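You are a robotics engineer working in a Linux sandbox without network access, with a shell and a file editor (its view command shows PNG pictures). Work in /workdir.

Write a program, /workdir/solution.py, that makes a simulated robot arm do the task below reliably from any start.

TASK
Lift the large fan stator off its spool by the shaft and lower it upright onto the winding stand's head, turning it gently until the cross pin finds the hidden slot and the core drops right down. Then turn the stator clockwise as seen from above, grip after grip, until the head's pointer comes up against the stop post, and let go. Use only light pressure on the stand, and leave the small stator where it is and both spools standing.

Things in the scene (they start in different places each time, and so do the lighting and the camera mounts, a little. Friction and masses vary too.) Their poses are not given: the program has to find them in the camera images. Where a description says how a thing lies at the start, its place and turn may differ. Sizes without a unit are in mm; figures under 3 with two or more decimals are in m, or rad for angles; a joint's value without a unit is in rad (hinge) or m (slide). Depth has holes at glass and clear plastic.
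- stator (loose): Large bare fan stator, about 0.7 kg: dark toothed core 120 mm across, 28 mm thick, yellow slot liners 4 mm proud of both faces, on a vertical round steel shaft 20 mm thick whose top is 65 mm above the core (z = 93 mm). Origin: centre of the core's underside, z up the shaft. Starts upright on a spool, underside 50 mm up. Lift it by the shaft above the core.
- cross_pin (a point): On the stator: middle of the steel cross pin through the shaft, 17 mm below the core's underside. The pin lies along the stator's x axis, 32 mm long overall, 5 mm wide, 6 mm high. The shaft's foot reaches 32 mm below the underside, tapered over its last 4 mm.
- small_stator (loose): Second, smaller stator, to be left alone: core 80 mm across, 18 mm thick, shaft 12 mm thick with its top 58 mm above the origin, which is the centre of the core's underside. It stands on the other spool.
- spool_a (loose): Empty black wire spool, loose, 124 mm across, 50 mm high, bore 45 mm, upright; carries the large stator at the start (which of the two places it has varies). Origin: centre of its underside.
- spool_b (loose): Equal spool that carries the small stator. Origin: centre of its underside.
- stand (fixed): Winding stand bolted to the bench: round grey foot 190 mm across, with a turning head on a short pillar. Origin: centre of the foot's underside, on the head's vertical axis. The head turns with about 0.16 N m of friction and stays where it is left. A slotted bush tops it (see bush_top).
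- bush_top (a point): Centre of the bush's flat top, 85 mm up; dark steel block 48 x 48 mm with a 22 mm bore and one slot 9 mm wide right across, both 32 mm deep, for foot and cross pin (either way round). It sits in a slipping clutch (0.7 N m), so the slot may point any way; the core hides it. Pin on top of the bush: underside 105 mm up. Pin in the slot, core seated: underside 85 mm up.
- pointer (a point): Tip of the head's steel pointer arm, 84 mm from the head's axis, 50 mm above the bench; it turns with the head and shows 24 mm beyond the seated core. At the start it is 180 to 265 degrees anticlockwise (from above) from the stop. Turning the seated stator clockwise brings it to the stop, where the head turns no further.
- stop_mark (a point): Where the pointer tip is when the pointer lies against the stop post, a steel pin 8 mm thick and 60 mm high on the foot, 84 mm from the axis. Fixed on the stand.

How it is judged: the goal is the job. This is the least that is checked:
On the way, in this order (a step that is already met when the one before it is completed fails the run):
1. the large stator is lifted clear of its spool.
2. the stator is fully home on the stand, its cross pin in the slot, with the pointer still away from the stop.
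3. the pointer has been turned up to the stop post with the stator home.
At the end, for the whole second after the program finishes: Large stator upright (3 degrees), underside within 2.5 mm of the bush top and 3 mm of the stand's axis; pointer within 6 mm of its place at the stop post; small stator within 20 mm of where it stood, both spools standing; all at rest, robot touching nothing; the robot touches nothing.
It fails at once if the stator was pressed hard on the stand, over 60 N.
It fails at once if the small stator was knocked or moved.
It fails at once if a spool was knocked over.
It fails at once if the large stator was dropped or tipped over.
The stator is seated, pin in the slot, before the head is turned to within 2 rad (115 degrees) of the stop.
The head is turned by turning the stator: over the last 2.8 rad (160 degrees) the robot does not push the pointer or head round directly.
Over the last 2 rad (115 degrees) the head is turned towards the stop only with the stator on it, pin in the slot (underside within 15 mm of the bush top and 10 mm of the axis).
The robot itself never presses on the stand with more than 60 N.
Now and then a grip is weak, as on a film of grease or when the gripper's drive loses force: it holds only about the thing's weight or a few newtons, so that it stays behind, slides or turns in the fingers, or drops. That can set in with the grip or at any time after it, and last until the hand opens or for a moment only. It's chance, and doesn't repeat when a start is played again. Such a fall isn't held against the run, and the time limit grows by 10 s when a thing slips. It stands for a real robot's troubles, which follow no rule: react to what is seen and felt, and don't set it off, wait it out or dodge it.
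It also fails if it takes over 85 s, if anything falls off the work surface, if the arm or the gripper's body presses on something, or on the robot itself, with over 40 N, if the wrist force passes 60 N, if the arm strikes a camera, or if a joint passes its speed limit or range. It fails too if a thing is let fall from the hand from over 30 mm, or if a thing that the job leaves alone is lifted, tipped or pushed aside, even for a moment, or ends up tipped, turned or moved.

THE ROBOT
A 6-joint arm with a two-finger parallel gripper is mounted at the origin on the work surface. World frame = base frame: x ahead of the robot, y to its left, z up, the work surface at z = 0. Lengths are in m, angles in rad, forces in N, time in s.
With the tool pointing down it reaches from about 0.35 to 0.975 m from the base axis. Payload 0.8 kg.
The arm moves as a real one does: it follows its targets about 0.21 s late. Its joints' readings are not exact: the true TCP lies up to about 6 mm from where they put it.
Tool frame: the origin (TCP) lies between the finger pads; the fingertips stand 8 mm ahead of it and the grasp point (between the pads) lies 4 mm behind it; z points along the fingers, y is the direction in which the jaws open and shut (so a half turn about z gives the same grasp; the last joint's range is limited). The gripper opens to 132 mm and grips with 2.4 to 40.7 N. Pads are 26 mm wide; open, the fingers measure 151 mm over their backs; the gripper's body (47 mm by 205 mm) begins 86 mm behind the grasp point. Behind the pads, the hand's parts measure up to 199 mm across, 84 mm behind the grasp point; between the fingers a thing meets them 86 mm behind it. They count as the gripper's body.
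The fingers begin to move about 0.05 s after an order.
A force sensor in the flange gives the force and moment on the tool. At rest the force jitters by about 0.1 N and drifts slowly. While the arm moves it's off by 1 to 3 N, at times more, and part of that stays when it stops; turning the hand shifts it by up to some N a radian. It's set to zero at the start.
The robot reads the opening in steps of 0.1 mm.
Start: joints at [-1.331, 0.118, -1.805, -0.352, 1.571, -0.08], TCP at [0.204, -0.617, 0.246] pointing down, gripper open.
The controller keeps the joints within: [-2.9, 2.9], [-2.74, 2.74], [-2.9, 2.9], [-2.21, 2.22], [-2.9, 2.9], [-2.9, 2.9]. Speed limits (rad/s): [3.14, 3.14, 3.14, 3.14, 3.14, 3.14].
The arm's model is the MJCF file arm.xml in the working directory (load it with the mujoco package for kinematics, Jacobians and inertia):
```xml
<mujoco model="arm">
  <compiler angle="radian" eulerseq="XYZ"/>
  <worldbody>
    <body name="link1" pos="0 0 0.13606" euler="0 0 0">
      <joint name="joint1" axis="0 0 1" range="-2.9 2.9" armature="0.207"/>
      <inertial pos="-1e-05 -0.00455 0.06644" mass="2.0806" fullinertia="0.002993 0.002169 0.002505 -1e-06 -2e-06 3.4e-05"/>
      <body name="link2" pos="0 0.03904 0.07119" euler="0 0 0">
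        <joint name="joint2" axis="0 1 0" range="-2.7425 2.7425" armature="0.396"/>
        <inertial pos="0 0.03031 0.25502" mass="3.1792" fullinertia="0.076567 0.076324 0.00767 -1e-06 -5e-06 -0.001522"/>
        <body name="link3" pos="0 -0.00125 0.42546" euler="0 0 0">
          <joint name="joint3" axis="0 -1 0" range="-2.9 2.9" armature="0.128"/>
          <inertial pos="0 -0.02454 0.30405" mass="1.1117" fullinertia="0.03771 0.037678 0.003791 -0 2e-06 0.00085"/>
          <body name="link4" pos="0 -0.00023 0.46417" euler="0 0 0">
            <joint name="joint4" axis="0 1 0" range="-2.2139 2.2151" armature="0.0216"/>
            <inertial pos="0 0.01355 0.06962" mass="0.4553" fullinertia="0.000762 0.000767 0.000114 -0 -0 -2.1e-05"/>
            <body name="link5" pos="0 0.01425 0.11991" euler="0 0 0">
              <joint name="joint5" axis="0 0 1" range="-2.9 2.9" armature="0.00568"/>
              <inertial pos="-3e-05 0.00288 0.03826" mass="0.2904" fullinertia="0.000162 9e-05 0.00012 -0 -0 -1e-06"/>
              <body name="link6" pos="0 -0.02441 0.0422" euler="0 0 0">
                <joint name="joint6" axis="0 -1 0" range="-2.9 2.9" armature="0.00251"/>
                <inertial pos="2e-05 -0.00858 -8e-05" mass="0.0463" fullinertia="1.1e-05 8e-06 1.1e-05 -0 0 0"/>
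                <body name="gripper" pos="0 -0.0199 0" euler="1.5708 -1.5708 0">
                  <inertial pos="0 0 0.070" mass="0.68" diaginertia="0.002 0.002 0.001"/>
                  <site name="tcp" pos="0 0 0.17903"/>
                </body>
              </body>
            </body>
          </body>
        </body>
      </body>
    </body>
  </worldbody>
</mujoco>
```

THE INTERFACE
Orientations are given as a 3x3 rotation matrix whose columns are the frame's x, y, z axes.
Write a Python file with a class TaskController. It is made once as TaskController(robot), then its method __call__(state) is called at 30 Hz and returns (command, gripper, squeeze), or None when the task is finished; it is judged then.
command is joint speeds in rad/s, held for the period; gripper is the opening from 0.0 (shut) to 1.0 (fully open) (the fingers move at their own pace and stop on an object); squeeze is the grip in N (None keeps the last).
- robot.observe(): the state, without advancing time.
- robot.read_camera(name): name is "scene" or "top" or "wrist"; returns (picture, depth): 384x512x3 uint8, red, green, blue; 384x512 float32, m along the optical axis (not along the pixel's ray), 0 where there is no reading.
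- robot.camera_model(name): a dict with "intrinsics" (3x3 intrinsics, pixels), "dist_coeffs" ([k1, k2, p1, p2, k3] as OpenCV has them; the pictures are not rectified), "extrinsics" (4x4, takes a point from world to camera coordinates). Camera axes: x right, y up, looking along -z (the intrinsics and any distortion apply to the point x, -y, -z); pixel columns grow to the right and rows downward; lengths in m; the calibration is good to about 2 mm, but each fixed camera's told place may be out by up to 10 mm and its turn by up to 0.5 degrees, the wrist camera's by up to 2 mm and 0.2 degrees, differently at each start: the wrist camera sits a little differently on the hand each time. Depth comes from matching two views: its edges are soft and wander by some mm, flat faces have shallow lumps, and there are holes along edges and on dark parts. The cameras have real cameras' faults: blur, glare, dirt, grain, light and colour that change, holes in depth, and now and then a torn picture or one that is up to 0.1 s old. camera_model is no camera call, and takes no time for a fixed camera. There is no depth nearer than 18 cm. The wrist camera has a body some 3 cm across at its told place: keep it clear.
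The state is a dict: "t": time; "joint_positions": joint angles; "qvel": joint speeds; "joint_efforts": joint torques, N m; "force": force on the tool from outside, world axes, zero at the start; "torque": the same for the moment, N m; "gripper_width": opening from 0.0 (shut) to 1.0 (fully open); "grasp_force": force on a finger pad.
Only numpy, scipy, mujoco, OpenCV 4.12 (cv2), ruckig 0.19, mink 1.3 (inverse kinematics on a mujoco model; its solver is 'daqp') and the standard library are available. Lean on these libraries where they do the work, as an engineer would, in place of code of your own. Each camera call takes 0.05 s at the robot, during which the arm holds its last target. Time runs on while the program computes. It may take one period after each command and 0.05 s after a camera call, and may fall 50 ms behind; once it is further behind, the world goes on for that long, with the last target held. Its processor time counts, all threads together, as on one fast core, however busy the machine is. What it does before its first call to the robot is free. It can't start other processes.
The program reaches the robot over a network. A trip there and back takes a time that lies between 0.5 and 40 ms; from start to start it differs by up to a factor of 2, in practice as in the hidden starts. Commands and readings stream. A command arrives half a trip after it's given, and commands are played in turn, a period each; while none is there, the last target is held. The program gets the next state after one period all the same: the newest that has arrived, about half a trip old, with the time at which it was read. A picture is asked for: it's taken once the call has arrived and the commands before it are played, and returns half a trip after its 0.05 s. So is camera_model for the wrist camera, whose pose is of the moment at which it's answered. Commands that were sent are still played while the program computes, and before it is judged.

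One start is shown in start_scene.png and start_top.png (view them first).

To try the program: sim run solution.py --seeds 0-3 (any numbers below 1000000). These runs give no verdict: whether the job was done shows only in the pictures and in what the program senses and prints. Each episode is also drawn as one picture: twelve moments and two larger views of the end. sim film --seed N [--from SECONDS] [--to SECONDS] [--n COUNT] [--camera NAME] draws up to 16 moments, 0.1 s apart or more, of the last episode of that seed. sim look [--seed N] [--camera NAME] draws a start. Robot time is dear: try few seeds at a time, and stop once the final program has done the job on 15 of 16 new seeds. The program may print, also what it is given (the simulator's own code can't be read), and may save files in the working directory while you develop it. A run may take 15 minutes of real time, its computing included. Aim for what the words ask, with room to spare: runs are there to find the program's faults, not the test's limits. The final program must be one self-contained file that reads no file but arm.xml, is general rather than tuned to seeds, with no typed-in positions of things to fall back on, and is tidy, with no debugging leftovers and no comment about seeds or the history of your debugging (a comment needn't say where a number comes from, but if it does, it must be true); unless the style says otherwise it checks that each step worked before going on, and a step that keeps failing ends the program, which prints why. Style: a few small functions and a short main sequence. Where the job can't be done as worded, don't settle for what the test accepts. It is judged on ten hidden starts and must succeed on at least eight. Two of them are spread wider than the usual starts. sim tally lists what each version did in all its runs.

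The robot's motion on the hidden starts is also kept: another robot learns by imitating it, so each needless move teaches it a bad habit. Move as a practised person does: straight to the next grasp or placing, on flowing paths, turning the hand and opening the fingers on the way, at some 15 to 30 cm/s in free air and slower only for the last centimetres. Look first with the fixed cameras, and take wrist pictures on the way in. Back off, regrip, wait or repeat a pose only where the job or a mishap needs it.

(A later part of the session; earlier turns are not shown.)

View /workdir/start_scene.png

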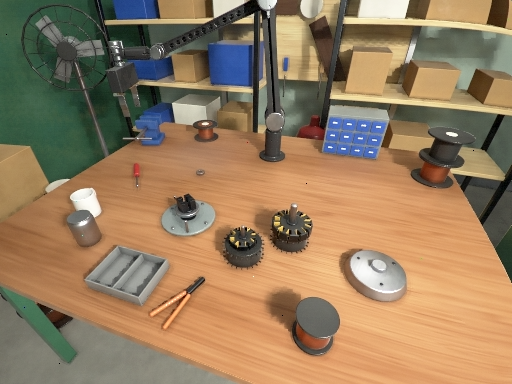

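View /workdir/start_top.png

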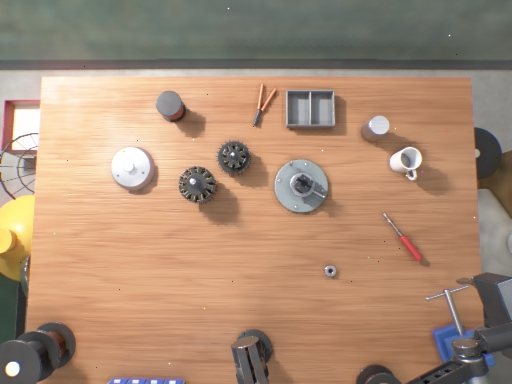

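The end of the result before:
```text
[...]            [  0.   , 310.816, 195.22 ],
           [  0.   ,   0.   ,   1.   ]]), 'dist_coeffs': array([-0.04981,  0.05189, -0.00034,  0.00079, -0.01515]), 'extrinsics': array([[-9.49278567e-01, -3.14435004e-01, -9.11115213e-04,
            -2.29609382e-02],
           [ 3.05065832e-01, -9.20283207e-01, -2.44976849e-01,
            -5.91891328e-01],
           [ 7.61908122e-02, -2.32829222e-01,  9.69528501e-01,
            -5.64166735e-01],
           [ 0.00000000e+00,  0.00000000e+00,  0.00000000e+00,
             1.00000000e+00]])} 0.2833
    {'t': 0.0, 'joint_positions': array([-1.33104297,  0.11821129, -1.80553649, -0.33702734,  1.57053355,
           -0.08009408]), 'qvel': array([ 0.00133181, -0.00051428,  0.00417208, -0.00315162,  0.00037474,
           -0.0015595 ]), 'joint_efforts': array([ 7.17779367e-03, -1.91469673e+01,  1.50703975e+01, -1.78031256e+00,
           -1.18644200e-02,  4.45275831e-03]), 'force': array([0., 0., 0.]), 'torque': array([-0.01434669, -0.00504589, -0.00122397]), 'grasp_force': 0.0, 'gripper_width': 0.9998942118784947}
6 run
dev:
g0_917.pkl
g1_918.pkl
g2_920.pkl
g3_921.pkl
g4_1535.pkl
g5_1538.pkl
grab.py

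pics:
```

```bash
cd /workdir; cat > dev/v.py <<'E'
import pickle,glob,cv2,numpy as np,mujoco
np.set_printoptions(precision=4,suppress=True)
def cloud(dep,m):
    v,u=np.mgrid[:384,:512]
    n=cv2.undistortPoints(np.stack([u,v],-1).reshape(-1,1,2).astype(np.float32),m['intrinsics'],m['dist_coeffs']).reshape(384,512,2)
    P=np.stack([n[...,0]*dep,-n[...,1]*dep,-dep],-1)
    T=np.linalg.inv(m['extrinsics'])
    return P@T[:3,:3].T+T[:3,3]
if __name__=='__main__':
  rows=[]
  for f in sorted(glob.glob('dev/g*.pkl')):
    d=pickle.load(open(f,'rb'))
    (im,dep),m=d['top']
    P=cloud(dep,m)
    h=cv2.applyColorMap(np.clip((P[...,2]+.02)/.18*255,0,255).astype(np.uint8),cv2.COLORMAP_TURBO);h[dep==0]=0
    rows.append(np.hstack([im[90:270,130:390,::-1],h[90:270,130:390]]))
  cv2.imwrite('dev/a.png',cv2.resize(np.vstack(rows[:3]),None,fx=3,fy=3,interpolation=cv2.INTER_CUBIC))
  cv2.imwrite('dev/b.png',cv2.resize(np.vstack(rows[3:]),None,fx=3,fy=3,interpolation=cv2.INTER_CUBIC))
  M=mujoco.MjModel.from_xml_path('arm.xml');D=mujoco.MjData(M)
  D.qpos[:]=d['state']['joint_positions'];mujoco.mj_kinematics(M,D)
  T=np.eye(4);T[:3,:3]=D.site_xmat[0].reshape(3,3);T[:3,3]=D.site_xpos[0]
  print(T);print(np.linalg.inv(T)@np.linalg.inv(d['wrist'][1]['extrinsics']))
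  for n in('top','scene'):print(np.linalg.inv(d[n][1]['extrinsics']))
  cv2.imwrite('dev/c.png',np.hstack([d['wrist'][0][0][...,::-1],d['scene'][0][0][...,::-1]]))
E
python dev/v.py
```

View /workdir/dev/a.png

View /workdir/dev/b.png

View /workdir/dev/c.png

```text
[[ 0.3144 -0.9493 -0.004   0.2033]
 [-0.9492 -0.3144  0.0154 -0.6135]
 [-0.0159 -0.001  -0.9999  0.2434]
 [ 0.      0.      0.      1.    ]]
[[ 0.      0.9733  0.2295  0.0632]
 [ 1.      0.     -0.0001  0.0232]
 [-0.0001  0.2295 -0.9733 -0.1596]
 [ 0.      0.      0.      1.    ]]
[[-0.0189  0.998  -0.0609  0.4331]
 [-0.9997 -0.0178  0.0188  0.0162]
 [ 0.0176  0.0612  0.998   1.2262]
 [ 0.      0.      0.      1.    ]]
[[-0.3464 -0.5705  0.7447  1.1792]
 [ 0.9379 -0.2248  0.2641  0.2268]
 [ 0.0167  0.79    0.6129  0.6243]
 [ 0.      0.      0.      1.    ]]
```

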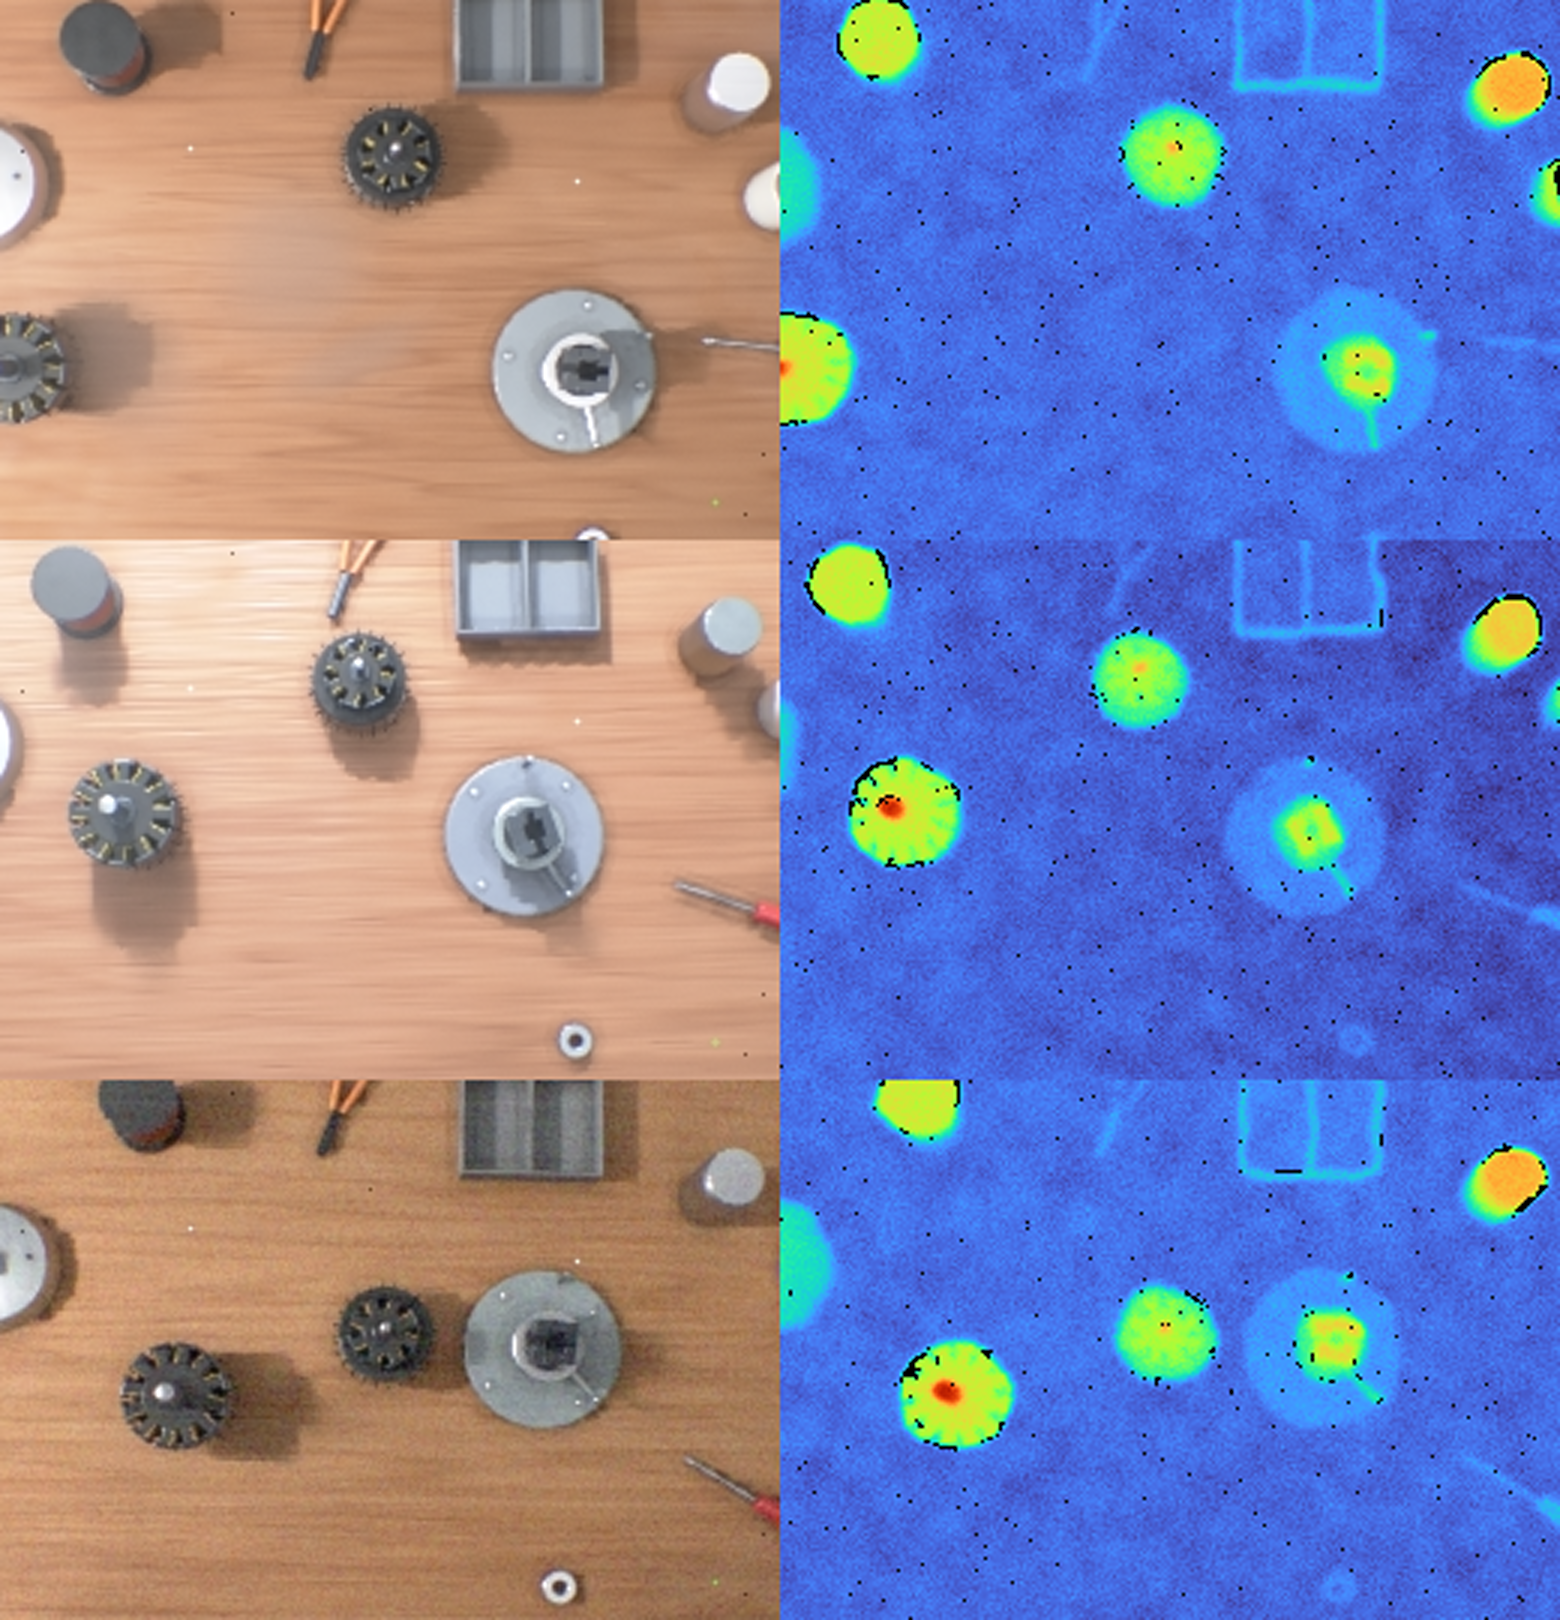

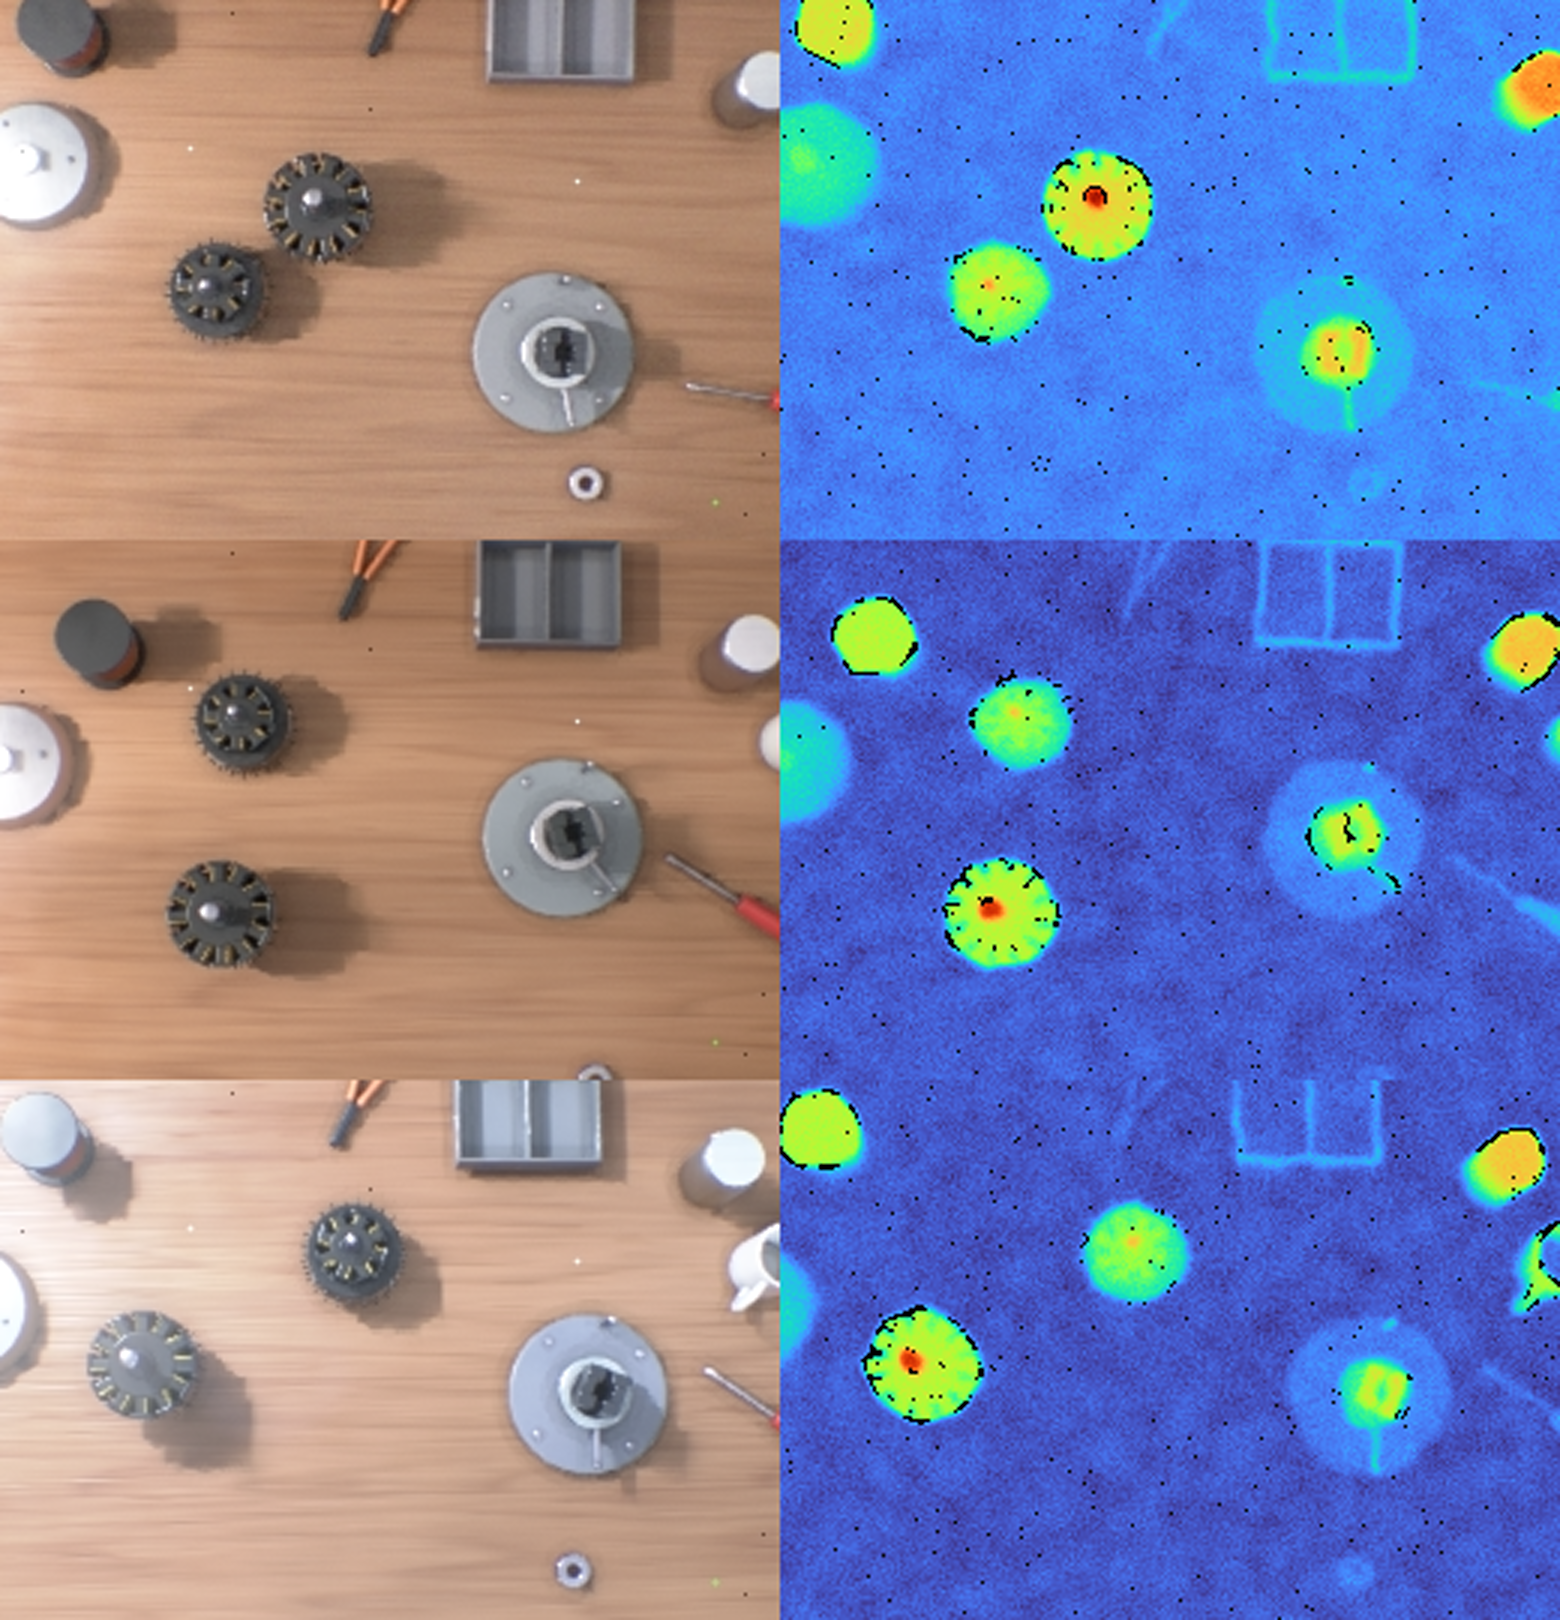

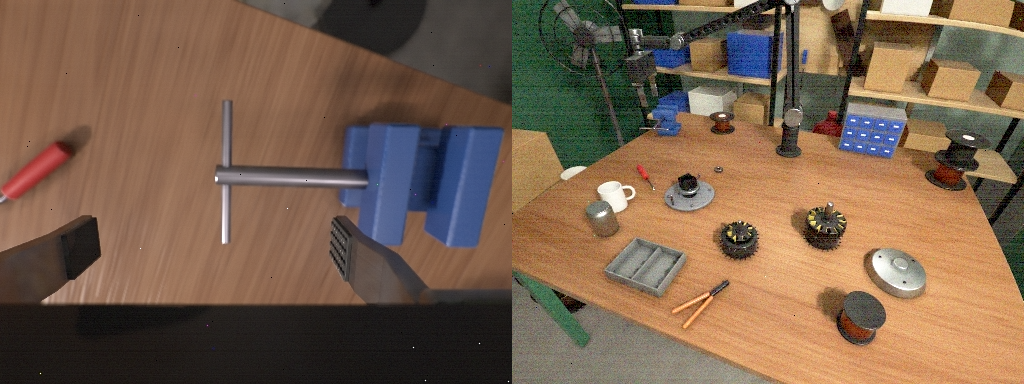

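```bash
cd /workdir; cat > dev/t.py <<'E'
import pickle,glob,cv2,numpy as np,time
from v import cloud
def level(P):
    s=P[::7]; s=s[np.abs(s[:,2])<.03]
    for tol in (.015,.008,.005):
        c=np.linalg.lstsq(np.c_[s[:,:2],np.ones(len(s))],s[:,2],rcond=None)[0]
        s=s[np.abs(s[:,2]-s[:,:2]@c[:2]-c[2])<tol]
    return c
for f in sorted(glob.glob('dev/g*.pkl')):
    d=pickle.load(open(f,'rb'))
    (im,dep),m=d['top']
    P=cloud(dep,m)[dep>0]; P=P[(np.hypot(P[:,0],P[:,1])<1)&(P[:,0]>.2)]
    c=level(P);P[:,2]-=P[:,:2]@c[:2]+c[2]
    C=.005;ij=((P[:,:2]-[0,-1])/C).astype(int);k=ij[:,0]*400+ij[:,1]
    n=np.bincount(k,minlength=200*400).reshape(200,400);H=(np.bincount(k,P[:,2],200*400).reshape(200,400)/np.maximum(n,1)).astype(np.float32)
    W=(n>0).astype(np.float32)
    print(f,c)
    for name,prof in dict(stator=[(.008,.13),(.056,.078),(.066,None),(.08,0)],stand=[(.024,.078),(.04,None),(.09,.012),(.1,None),(.11,0)]).items():
        g=np.arange(-22,23)*C;r=np.hypot(*np.meshgrid(g,g));T=np.zeros_like(r);M=np.zeros_like(r);r0=-1
        for r1,h in prof:
            if h is not None: s=(r>r0)&(r<=r1);T[s]=h;M[s]=1
            r0=r1
        F=lambda a,b:cv2.filter2D(a,-1,b.astype(np.float32),borderType=cv2.BORDER_CONSTANT)
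        N=F(W,M);E=(F(W*H*H,M)-2*F(W*H,M*T)+F(W,M*T*T))/np.maximum(N,1);E[N<.6*M.sum()]=1
        i,j=np.unravel_index(E.argmin(),E.shape);xy=(np.array([i,j])+.5)*C+[0,-1]
        e=E.min()**.5;E[max(i-10,0):i+10,j-10:j+10]=1
        r=np.linalg.norm(P[:,:2]-xy,axis=1)
        print(name,xy,e,E.min()**.5,[int(1000*np.median(P[(r>a)&(r<a+.008),2])) for a in np.arange(0,.11,.008)])
E
PYTHONPATH=dev python dev/t.py
```

```text
Traceback (most recent call last):
  File "/workdir/dev/t.py", line 1, in <module>
    import pickle,glob,cv2,numpy as np,time
ModuleNotFoundError: No module named 'cv2'
```

```bash
cd /workdir; echo $PYTHONPATH; python dev/t.py
```

```text
dev/g0_917.pkl [-0.0011  0.0015  0.0043]
stator [0.4575 0.3875] 0.011891076 0.02141321 [136, 94, 80, 79, 77, 71, 69, 49, 2, 0, 0, 0, 0, 0]
stand [ 0.4525 -0.2475] 0.0066895885 0.013560779 [58, 72, 78, 61, 44, 20, 13, 12, 12, 12, 12, 8, 1, 0]
dev/g1_918.pkl [-0.0011  0.0077  0.0007]
stator [0.5575 0.2875] 0.01133245 0.021917975 [134, 104, 78, 77, 73, 70, 67, 43, 2, 0, 0, 0, 0, 0]
stand [ 0.5275 -0.1775] 0.006103425 0.014130181 [59, 74, 77, 60, 43, 22, 12, 11, 12, 11, 11, 7, 1, 0]
dev/g2_920.pkl [0.005  0.0014 0.0007]
stator [0.5125 0.2125] 0.01310625 0.021876099 [139, 114, 81, 78, 76, 72, 67, 46, 3, 1, 0, 0, 0, 0]
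stand [ 0.5825 -0.2175] 0.0069115055 0.012556335 [62, 76, 82, 67, 45, 25, 13, 12, 11, 12, 11, 9, 2, 0]
dev/g3_921.pkl [-0.0007 -0.0054  0.0106]
stator [0.6175 0.0725] 0.011606948 0.021587916 [133, 95, 80, 77, 75, 70, 64, 51, 4, 0, 0, 0, 0, 0]
stand [ 0.4525 -0.2075] 0.0063720997 0.012518894 [58, 72, 80, 69, 47, 25, 13, 12, 11, 10, 10, 7, 1, 0]
dev/g4_1535.pkl [-0.0031 -0.     -0.0004]
stator [0.4425 0.1825] 0.011668547 0.022987226 [127, 108, 80, 78, 75, 72, 65, 55, 9, 1, 0, 0, 0, 0]
stand [ 0.5375 -0.2175] 0.0075215846 0.014160516 [59, 68, 81, 67, 48, 27, 15, 13, 12, 12, 11, 8, 1, 0]
dev/g5_1538.pkl [ 0.0002  0.0004 -0.0025]
stator [0.5375 0.2475] 0.011252625 0.020214422 [134, 99, 80, 78, 76, 72, 68, 53, 2, 0, 0, 0, 0, 0]
stand [ 0.4975 -0.2675] 0.00571265 0.013765478 [58, 76, 78, 58, 43, 20, 12, 11, 10, 10, 10, 7, 1, -1]
```

```bash
cd /workdir; cat > dev/base.py <<'E'
import pickle, numpy as np, os, glob, cv2, mujoco, ruckig
from scipy.spatial.transform import Rotation as Rot
np.set_printoptions(precision=4,suppress=True,linewidth=150)
DT=1/30
M=mujoco.MjModel.from_xml_path('arm.xml');D=mujoco.MjData(M)
def fk(q):
    D.qpos[:]=q;mujoco.mj_kinematics(M,D)
    T=np.eye(4);T[:3,:3]=D.site_xmat[0].reshape(3,3);T[:3,3]=D.site_xpos[0];return T
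def down(y): return np.array([[np.cos(y),np.sin(y),0],[np.sin(y),-np.cos(y),0],[0,0,-1]])
def ik(q,p,R):
    q=q.copy();J=np.zeros((6,6))
    for _ in range(3):
        T=fk(q);mujoco.mj_comPos(M,D);mujoco.mj_jacSite(M,D,J[:3],J[3:],0)
        q+=np.linalg.solve(J,np.r_[p-T[:3,3],Rot.from_matrix(R@T[:3,:3].T).as_rotvec()])
    return q
def cloud(dep,m):
    v,u=np.mgrid[:384,:512]
    n=cv2.undistortPoints(np.stack([u,v],-1).reshape(-1,1,2).astype(np.float32),m['intrinsics'],m['dist_coeffs']).reshape(384,512,2)
    P=np.stack([n[...,0]*dep,-n[...,1]*dep,-dep],-1)
    T=np.linalg.inv(m['extrinsics'])
    return P@T[:3,:3].T+T[:3,3]
def level(P):
    s=P[::7]; s=s[np.abs(s[:,2])<.03]
    for tol in (.015,.008,.005):
        c=np.linalg.lstsq(np.c_[s[:,:2],np.ones(len(s))],s[:,2],rcond=None)[0]
        s=s[np.abs(s[:,2]-s[:,:2]@c[:2]-c[2])<tol]
    return c
def coarse(dep,m):
    P=cloud(dep,m)[dep>0]; P=P[(np.hypot(P[:,0],P[:,1])<1)&(P[:,0]>.2)]
    c=level(P);P[:,2]-=P[:,:2]@c[:2]+c[2]
    C=.005;ij=((P[:,:2]-[0,-1])/C).astype(int);k=ij[:,0]*400+ij[:,1]
    n=np.bincount(k,minlength=200*400).reshape(200,400);H=(np.bincount(k,P[:,2],200*400).reshape(200,400)/np.maximum(n,1)).astype(np.float32)
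    W=(n>0).astype(np.float32);out=[]
    for name,prof in dict(stator=[(.008,.13),(.056,.078),(.066,None),(.08,0)],stand=[(.024,.078),(.04,None),(.09,.012),(.1,None),(.11,0)]).items():
        g=np.arange(-22,23)*C;r=np.hypot(*np.meshgrid(g,g));T=np.zeros_like(r);M=np.zeros_like(r);r0=-1
        for r1,h in prof:
            if h is not None: s=(r>r0)&(r<=r1);T[s]=h;M[s]=1
            r0=r1
        F=lambda a,b:cv2.filter2D(a,-1,b.astype(np.float32),borderType=cv2.BORDER_CONSTANT)
        N=F(W,M);E=(F(W*H*H,M)-2*F(W*H,M*T)+F(W,M*T*T))/np.maximum(N,1);E[N<.6*M.sum()]=1
        i,j=np.unravel_index(E.argmin(),E.shape);out.append((np.array([i,j])+.5)*C+[0,-1])
    return out
class Base:
    def __init__(s,robot):
        s.r=robot;s.st=robot.observe();s.q=s.st['joint_positions'].copy();T=fk(s.q)
        s.x=np.r_[T[:3,3],np.arctan2(T[1,0],T[0,0])];s.g=1.;s.sq=40.;s.log=[];s.pics=[];s.tag='';s.k=0
        s.otg=ruckig.Ruckig(4,DT);s.i=ruckig.InputParameter(4);s.o=ruckig.OutputParameter(4)
        s.i.current_position=list(s.x);s.gen=s.main()
    def shot(s,name,cam='wrist'):
        a=s.r.observe();p=s.r.read_camera(cam);b=s.r.observe();m=s.r.camera_model(cam)
        s.pics.append(dict(name=name,im=p[0],dep=p[1],m=m,a=a,b=b,c=s.r.observe()));return p[0],p[1],m
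    def move(s,x,v=.25,w=1.5,until=None):
        s.i.target_position=list(x);s.i.max_velocity=[v,v,v,w];s.i.max_acceleration=[.8,.8,.8,5];s.i.max_jerk=[6,6,6,40]
        while True:
            r=s.otg.update(s.i,s.o);s.o.pass_to_input(s.i);s.x=np.array(s.o.new_position);yield
            if r==ruckig.Result.Finished or (until and until()):return
    def set(s,x):
        s.x=np.array(x);s.i.current_position=list(x);s.i.current_velocity=[0]*4;s.i.current_acceleration=[0]*4
    def wait(s,t):
        for _ in range(int(t/DT)):yield
    def __call__(s,st):
        s.st=st
        try: next(s.gen)
        except StopIteration:
            pickle.dump(dict(log=s.log,pics=s.pics),open(f'dev/{s.name}.pkl','wb'));return None
        q=ik(s.q,s.x[:3],down(s.x[3]));u=np.clip((q-s.q)/DT,-2.5,2.5);s.q=s.q+u*DT
        s.log.append(dict(st,x=s.x.copy(),qc=s.q.copy(),tag=s.tag))
        return u,s.g,s.sq
E
cat dev/base.py > dev/e1.py; cat >> dev/e1.py <<'E'
class TaskController(Base):
    name='e1'
    def main(s):
        _,dep,m=s.shot('top','top');a,b=coarse(dep,m);print(a,b)
        yb=np.arctan2(b[1],b[0])
        for z,dy in((.25,0),(.2,0),(.15,0),(.15,1.3),(.15,2.6),(.15,-1.5)):
            yield from s.move([*b,z,yb+dy]);yield from s.wait(.7);s.shot(f'stand{z}_{dy}');s.shot(f'stand{z}_{dy}')
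        ya=np.arctan2(a[1],a[0])
        yield from s.move([*b,.25,yb])
        for z,dy in((.25,0),(.2,0),(.17,0),(.17,1.3),(.17,2.6)):
            yield from s.move([*a,z,ya+dy]);yield from s.wait(.7);s.shot(f'stator{z}_{dy}');s.shot(f'stator{z}_{dy}')
E
sim run dev/e1.py --seeds 1; python - <<'E'
import pickle,cv2,numpy as np,sys
sys.path.insert(0,'dev');from base import *
d=pickle.load(open('dev/e1.pkl','rb'))
P=d['pics'][1::2]
def hm(p):
    X=cloud(p['dep'],p['m']);h=cv2.applyColorMap(np.clip((X[...,2]+.02)/.18*255,0,255).astype(np.uint8),cv2.COLORMAP_TURBO);h[p['dep']==0]=0;return h
for n,S in(('a',[P[i] for i in(0,2,4)]),('b',[P[i] for i in(6,8,10)])):
    cv2.imwrite(f'dev/{n}.png',cv2.resize(np.vstack([np.hstack([p['im'][:310,:,::-1],hm(p)[:310]]) for p in S]),None,fx=1.6,fy=1.6,interpolation=cv2.INTER_CUBIC))
for p in d['pics']:print(p['name'],p['a']['t'],p['b']['t'],p['c']['t'],p['a']['force'],p['a']['torque'])
for l in d['log'][:150:5]:print(l['t'],l['qc']-l['joint_positions'],l['x'],fk(l['joint_positions'])[:3,3],l['force'])
E
```

View /workdir/dev/a.png

View /workdir/dev/b.png

```text
seed 1: ran (29.06 s, 0.33 s of it while the program computed)
  peaks (forces smoothed over 0.04 s; joint_speed as a share of its limit): {'wrist_N': 1.99, 'joint_speed': 0.49}
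  printed:
    [0.5575 0.2875] [ 0.5275 -0.1775]
seed 1 drawn, picture: /workdir/pics/film_7_1.png
1 run
top 0.0 0.0667 0.0667 [0. 0. 0.] [0.0122 0.0081 0.0046]
stand0.25_0 3.2167 3.3083 3.3417 [2.6868 6.5418 0.3073] [ 0.0596 -0.0027  0.1061]
stand0.25_0 3.3417 3.4333 3.4667 [2.4806 6.6021 0.0456] [ 0.0432 -0.0127  0.0963]
stand0.2_0 4.8333 4.925 4.9583 [2.7761 6.1839 0.669 ] [ 0.0277 -0.0137  0.1108]
stand0.2_0 4.9583 5.05 5.0833 [2.5295 5.9875 0.5887] [ 0.0464 -0.0279  0.0985]
stand0.15_0 6.45 6.5417 6.575 [2.4524 6.2554 0.4617] [ 0.0209 -0.0166  0.1061]
stand0.15_0 6.575 6.6667 6.7 [2.2662 6.5068 0.7517] [ 0.0316 -0.0016  0.1044]
stand0.15_1.3 8.7 8.7917 8.825 [-2.8837 13.1565  0.5103] [0.077  0.0189 0.1989]
stand0.15_1.3 8.825 8.9167 8.95 [-2.8434 13.0167  0.598 ] [0.0779 0.0071 0.1967]
stand0.15_2.6 10.95 11.0417 11.075 [-10.2307  10.1788   0.3702] [0.0654 0.0631 0.0918]
stand0.15_2.6 11.075 11.1583 11.2 [-10.2705   9.9231   0.2461] [0.0615 0.0587 0.0884]
stand0.15_-1.5 15.0667 15.15 15.1917 [-3.8317 -0.8492  0.4153] [-0.0059  0.0234 -0.0347]
stand0.15_-1.5 15.1917 15.275 15.3167 [-3.9864 -1.1164  0.1288] [ 0.003   0.0355 -0.0613]
stator0.25_0 19.7833 19.8667 19.9083 [ 0.4519 10.4597  0.3604] [0.0389 0.0026 0.1676]
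stator0.25_0 19.9083 19.9917 20.0333 [ 0.5723 10.5789 -0.0681] [ 0.0405 -0.0055  0.1813]
stator0.2_0 21.4 21.4833 21.525 [ 0.8468 11.3781  0.4614] [ 0.067  -0.0042  0.1894]
stator0.2_0 21.525 21.6083 21.65 [ 0.7762 11.3249  0.6615] [ 0.053  -0.005   0.1862]
stator0.17_0 22.9167 23.0 23.0417 [ 0.7043 11.5262  0.8189] [ 0.0595 -0.0098  0.1876]
stator0.17_0 23.0417 23.125 23.1667 [ 0.5133 11.6502  0.7349] [0.0584 0.0037 0.1788]
stator0.17_1.3 25.1667 25.25 25.2833 [-8.0526 12.2488  0.6108] [0.0925 0.0493 0.1587]
stator0.17_1.3 25.2833 25.375 25.4083 [-7.5569 12.3173  0.5502] [0.0739 0.0566 0.153 ]
stator0.17_2.6 27.4083 27.5 27.5333 [-11.491    4.1497   0.1307] [0.0289 0.0669 0.0011]
stator0.17_2.6 27.5333 27.625 27.6583 [-11.4734   4.3165  -0.0962] [ 0.0322  0.0634 -0.0101]
0.0 [-0.     -0.0061 -0.0125 -0.0224  0.0003 -0.0003] [ 0.2033 -0.6135  0.2434 -1.2507] [ 0.2033 -0.6135  0.2434] [0. 0. 0.]
0.4833 [ 0.0145 -0.0161 -0.0238 -0.016   0.0006 -0.0286] [ 0.211  -0.6058  0.2439 -1.2079] [ 0.2035 -0.6149  0.2452] [ 0.3058  1.1889 -0.5927]
0.65 [ 0.0661 -0.0473 -0.0635  0.0031  0.0006 -0.0417] [ 0.2367 -0.5771  0.2445 -1.1297] [ 0.2044 -0.6177  0.253 ] [0.3544 0.2892 0.0833]
0.8167 [ 0.1001 -0.0818 -0.0884  0.0083 -0.0047 -0.029 ] [ 0.2662 -0.5359  0.245  -1.0514] [ 0.2229 -0.5973  0.2488] [ 0.0265  1.0523 -0.7939]
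0.9833 [ 0.116  -0.087  -0.089   0.014   0.0003 -0.0152] [ 0.2956 -0.4943  0.2455 -0.9732] [ 0.2497 -0.5638  0.2493] [1.1323 0.1635 0.1118]
1.15 [ 0.1262 -0.0783 -0.0772  0.0188 -0.0001 -0.004 ] [ 0.3251 -0.4526  0.246  -0.895 ] [ 0.28   -0.5239  0.2504] [-0.5639  0.3425 -1.707 ]
1.3167 [ 0.1358 -0.0644 -0.0617  0.0235 -0.      0.006 ] [ 0.3545 -0.4109  0.2465 -0.8167] [ 0.3101 -0.483   0.2517] [1.3492 1.2981 1.7645]
1.4833 [ 0.1443 -0.0476 -0.0451  0.0237  0.      0.0158] [ 0.3839 -0.3693  0.247  -0.7385] [ 0.3398 -0.4412  0.2522] [2.3433 2.6635 0.9996]
1.65 [ 0.151  -0.0287 -0.0281  0.0222 -0.      0.0226] [ 0.4134 -0.3276  0.2475 -0.6602] [ 0.3695 -0.3994  0.2528] [ 0.923   4.5307 -0.33  ]
1.8167 [ 0.1553 -0.0086 -0.011   0.0194 -0.      0.027 ] [ 0.4428 -0.2859  0.248  -0.582 ] [ 0.3992 -0.3575  0.2533] [2.3836 4.3586 1.1643]
1.9833 [ 0.157   0.0119  0.0061  0.0162 -0.      0.0287] [ 0.4722 -0.2443  0.2486 -0.5038] [ 0.4288 -0.3156  0.2538] [1.6684 3.6601 0.7215]
2.15 [ 0.1528  0.037   0.0286  0.013  -0.0002  0.0244] [ 0.5016 -0.2044  0.2491 -0.4255] [ 0.4571 -0.2727  0.2538] [ 2.9392  6.1737 -0.3944]
2.3167 [ 0.1124  0.0547  0.0509  0.0098 -0.0005 -0.0126] [ 0.5237 -0.1813  0.2496 -0.3487] [ 0.4834 -0.2288  0.2502] [3.884  5.4655 0.58  ]
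2.4833 [ 0.0364  0.0345  0.0326  0.0111 -0.02   -0.0236] [ 0.5275 -0.1775  0.25   -0.3246] [ 0.5124 -0.1875  0.2512] [ 4.5983  8.0528 -0.3667]
2.65 [ 0.0038  0.0148  0.0137  0.0131 -0.0078 -0.0049] [ 0.5275 -0.1775  0.25   -0.3246] [ 0.5249 -0.1767  0.2521] [3.0262 6.3883 1.0594]
2.8167 [0.0002 0.0052 0.0039 0.0139 0.0007 0.    ] [ 0.5275 -0.1775  0.25   -0.3246] [ 0.5287 -0.1783  0.2528] [2.2966 6.1956 0.5303]
2.9833 [0.0001 0.0016 0.0007 0.0143 0.0036 0.0005] [ 0.5275 -0.1775  0.25   -0.3246] [ 0.5298 -0.1794  0.2528] [2.1503 6.5288 0.1157]
3.15 [ 0.0001  0.0004 -0.0004  0.0145  0.0016  0.0005] [ 0.5275 -0.1775  0.25   -0.3246] [ 0.5304 -0.1792  0.2529] [2.6759 6.5342 0.3332]
3.5667 [ 0.0001  0.0022 -0.0045  0.009   0.      0.0005] [ 0.5275 -0.1775  0.2476 -0.3246] [ 0.5308 -0.179   0.253 ] [ 2.4361  6.3972 -0.1558]
3.7333 [ 0.0001  0.0194 -0.0316 -0.0329 -0.0003  0.0002] [ 0.5275 -0.1775  0.2289 -0.3246] [ 0.5315 -0.1792  0.2532] [ 2.5638  6.6197 -0.1037]
3.9 [ 0.0001  0.0353 -0.0573 -0.0611  0.0001 -0.0001] [ 0.5275 -0.1775  0.2061 -0.3246] [ 0.5356 -0.1812  0.2496] [2.0673 6.2736 1.6666]
4.0667 [ 0.0001  0.0209 -0.03   -0.0342  0.     -0.0003] [ 0.5275 -0.1775  0.2    -0.3246] [ 0.532  -0.1795  0.2235] [3.2164 7.2713 0.1737]
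4.2333 [ 0.0001  0.0059 -0.0095 -0.0001 -0.0001 -0.0003] [ 0.5275 -0.1775  0.2    -0.3246] [ 0.5312 -0.1792  0.2088] [ 3.1406  5.6123 -0.0872]
4.4 [ 0.0001  0.0016 -0.0037  0.0116 -0.0003 -0.0003] [ 0.5275 -0.1775  0.2    -0.3246] [ 0.5313 -0.1792  0.205 ] [2.4519 6.2497 0.7135]
4.5667 [ 0.0001  0.0007 -0.0019  0.0141 -0.0004 -0.0003] [ 0.5275 -0.1775  0.2    -0.3246] [ 0.5311 -0.1791  0.2038] [2.8758 6.2099 0.269 ]
4.7333 [ 0.0001  0.0005 -0.0013  0.0147 -0.0004 -0.0003] [ 0.5275 -0.1775  0.2    -0.3246] [ 0.531  -0.179   0.2034] [2.7607 6.007  0.4489]
5.15 [-0.0006  0.0015 -0.0022  0.0122 -0.0001 -0.0003] [ 0.5275 -0.1775  0.199  -0.3246] [ 0.531  -0.1787  0.2031] [2.8704 6.1657 0.9791]
5.3167 [-0.0007  0.0203 -0.0203 -0.024  -0.0002 -0.0003] [ 0.5275 -0.1775  0.1838 -0.3246] [ 0.5312 -0.1786  0.2028] [2.7568 6.2081 1.3343]
5.4833 [-0.0007  0.0447 -0.0384 -0.0648 -0.0002 -0.0003] [ 0.5275 -0.1775  0.1597 -0.3246] [ 0.5317 -0.1789  0.1956] [2.8007 6.58   0.975 ]
5.65 [-0.0007  0.0332 -0.0253 -0.0442 -0.0002 -0.0003] [ 0.5275 -0.1775  0.1501 -0.3246] [ 0.5309 -0.1785  0.1754] [ 3.5791  6.364  -0.6549]
```

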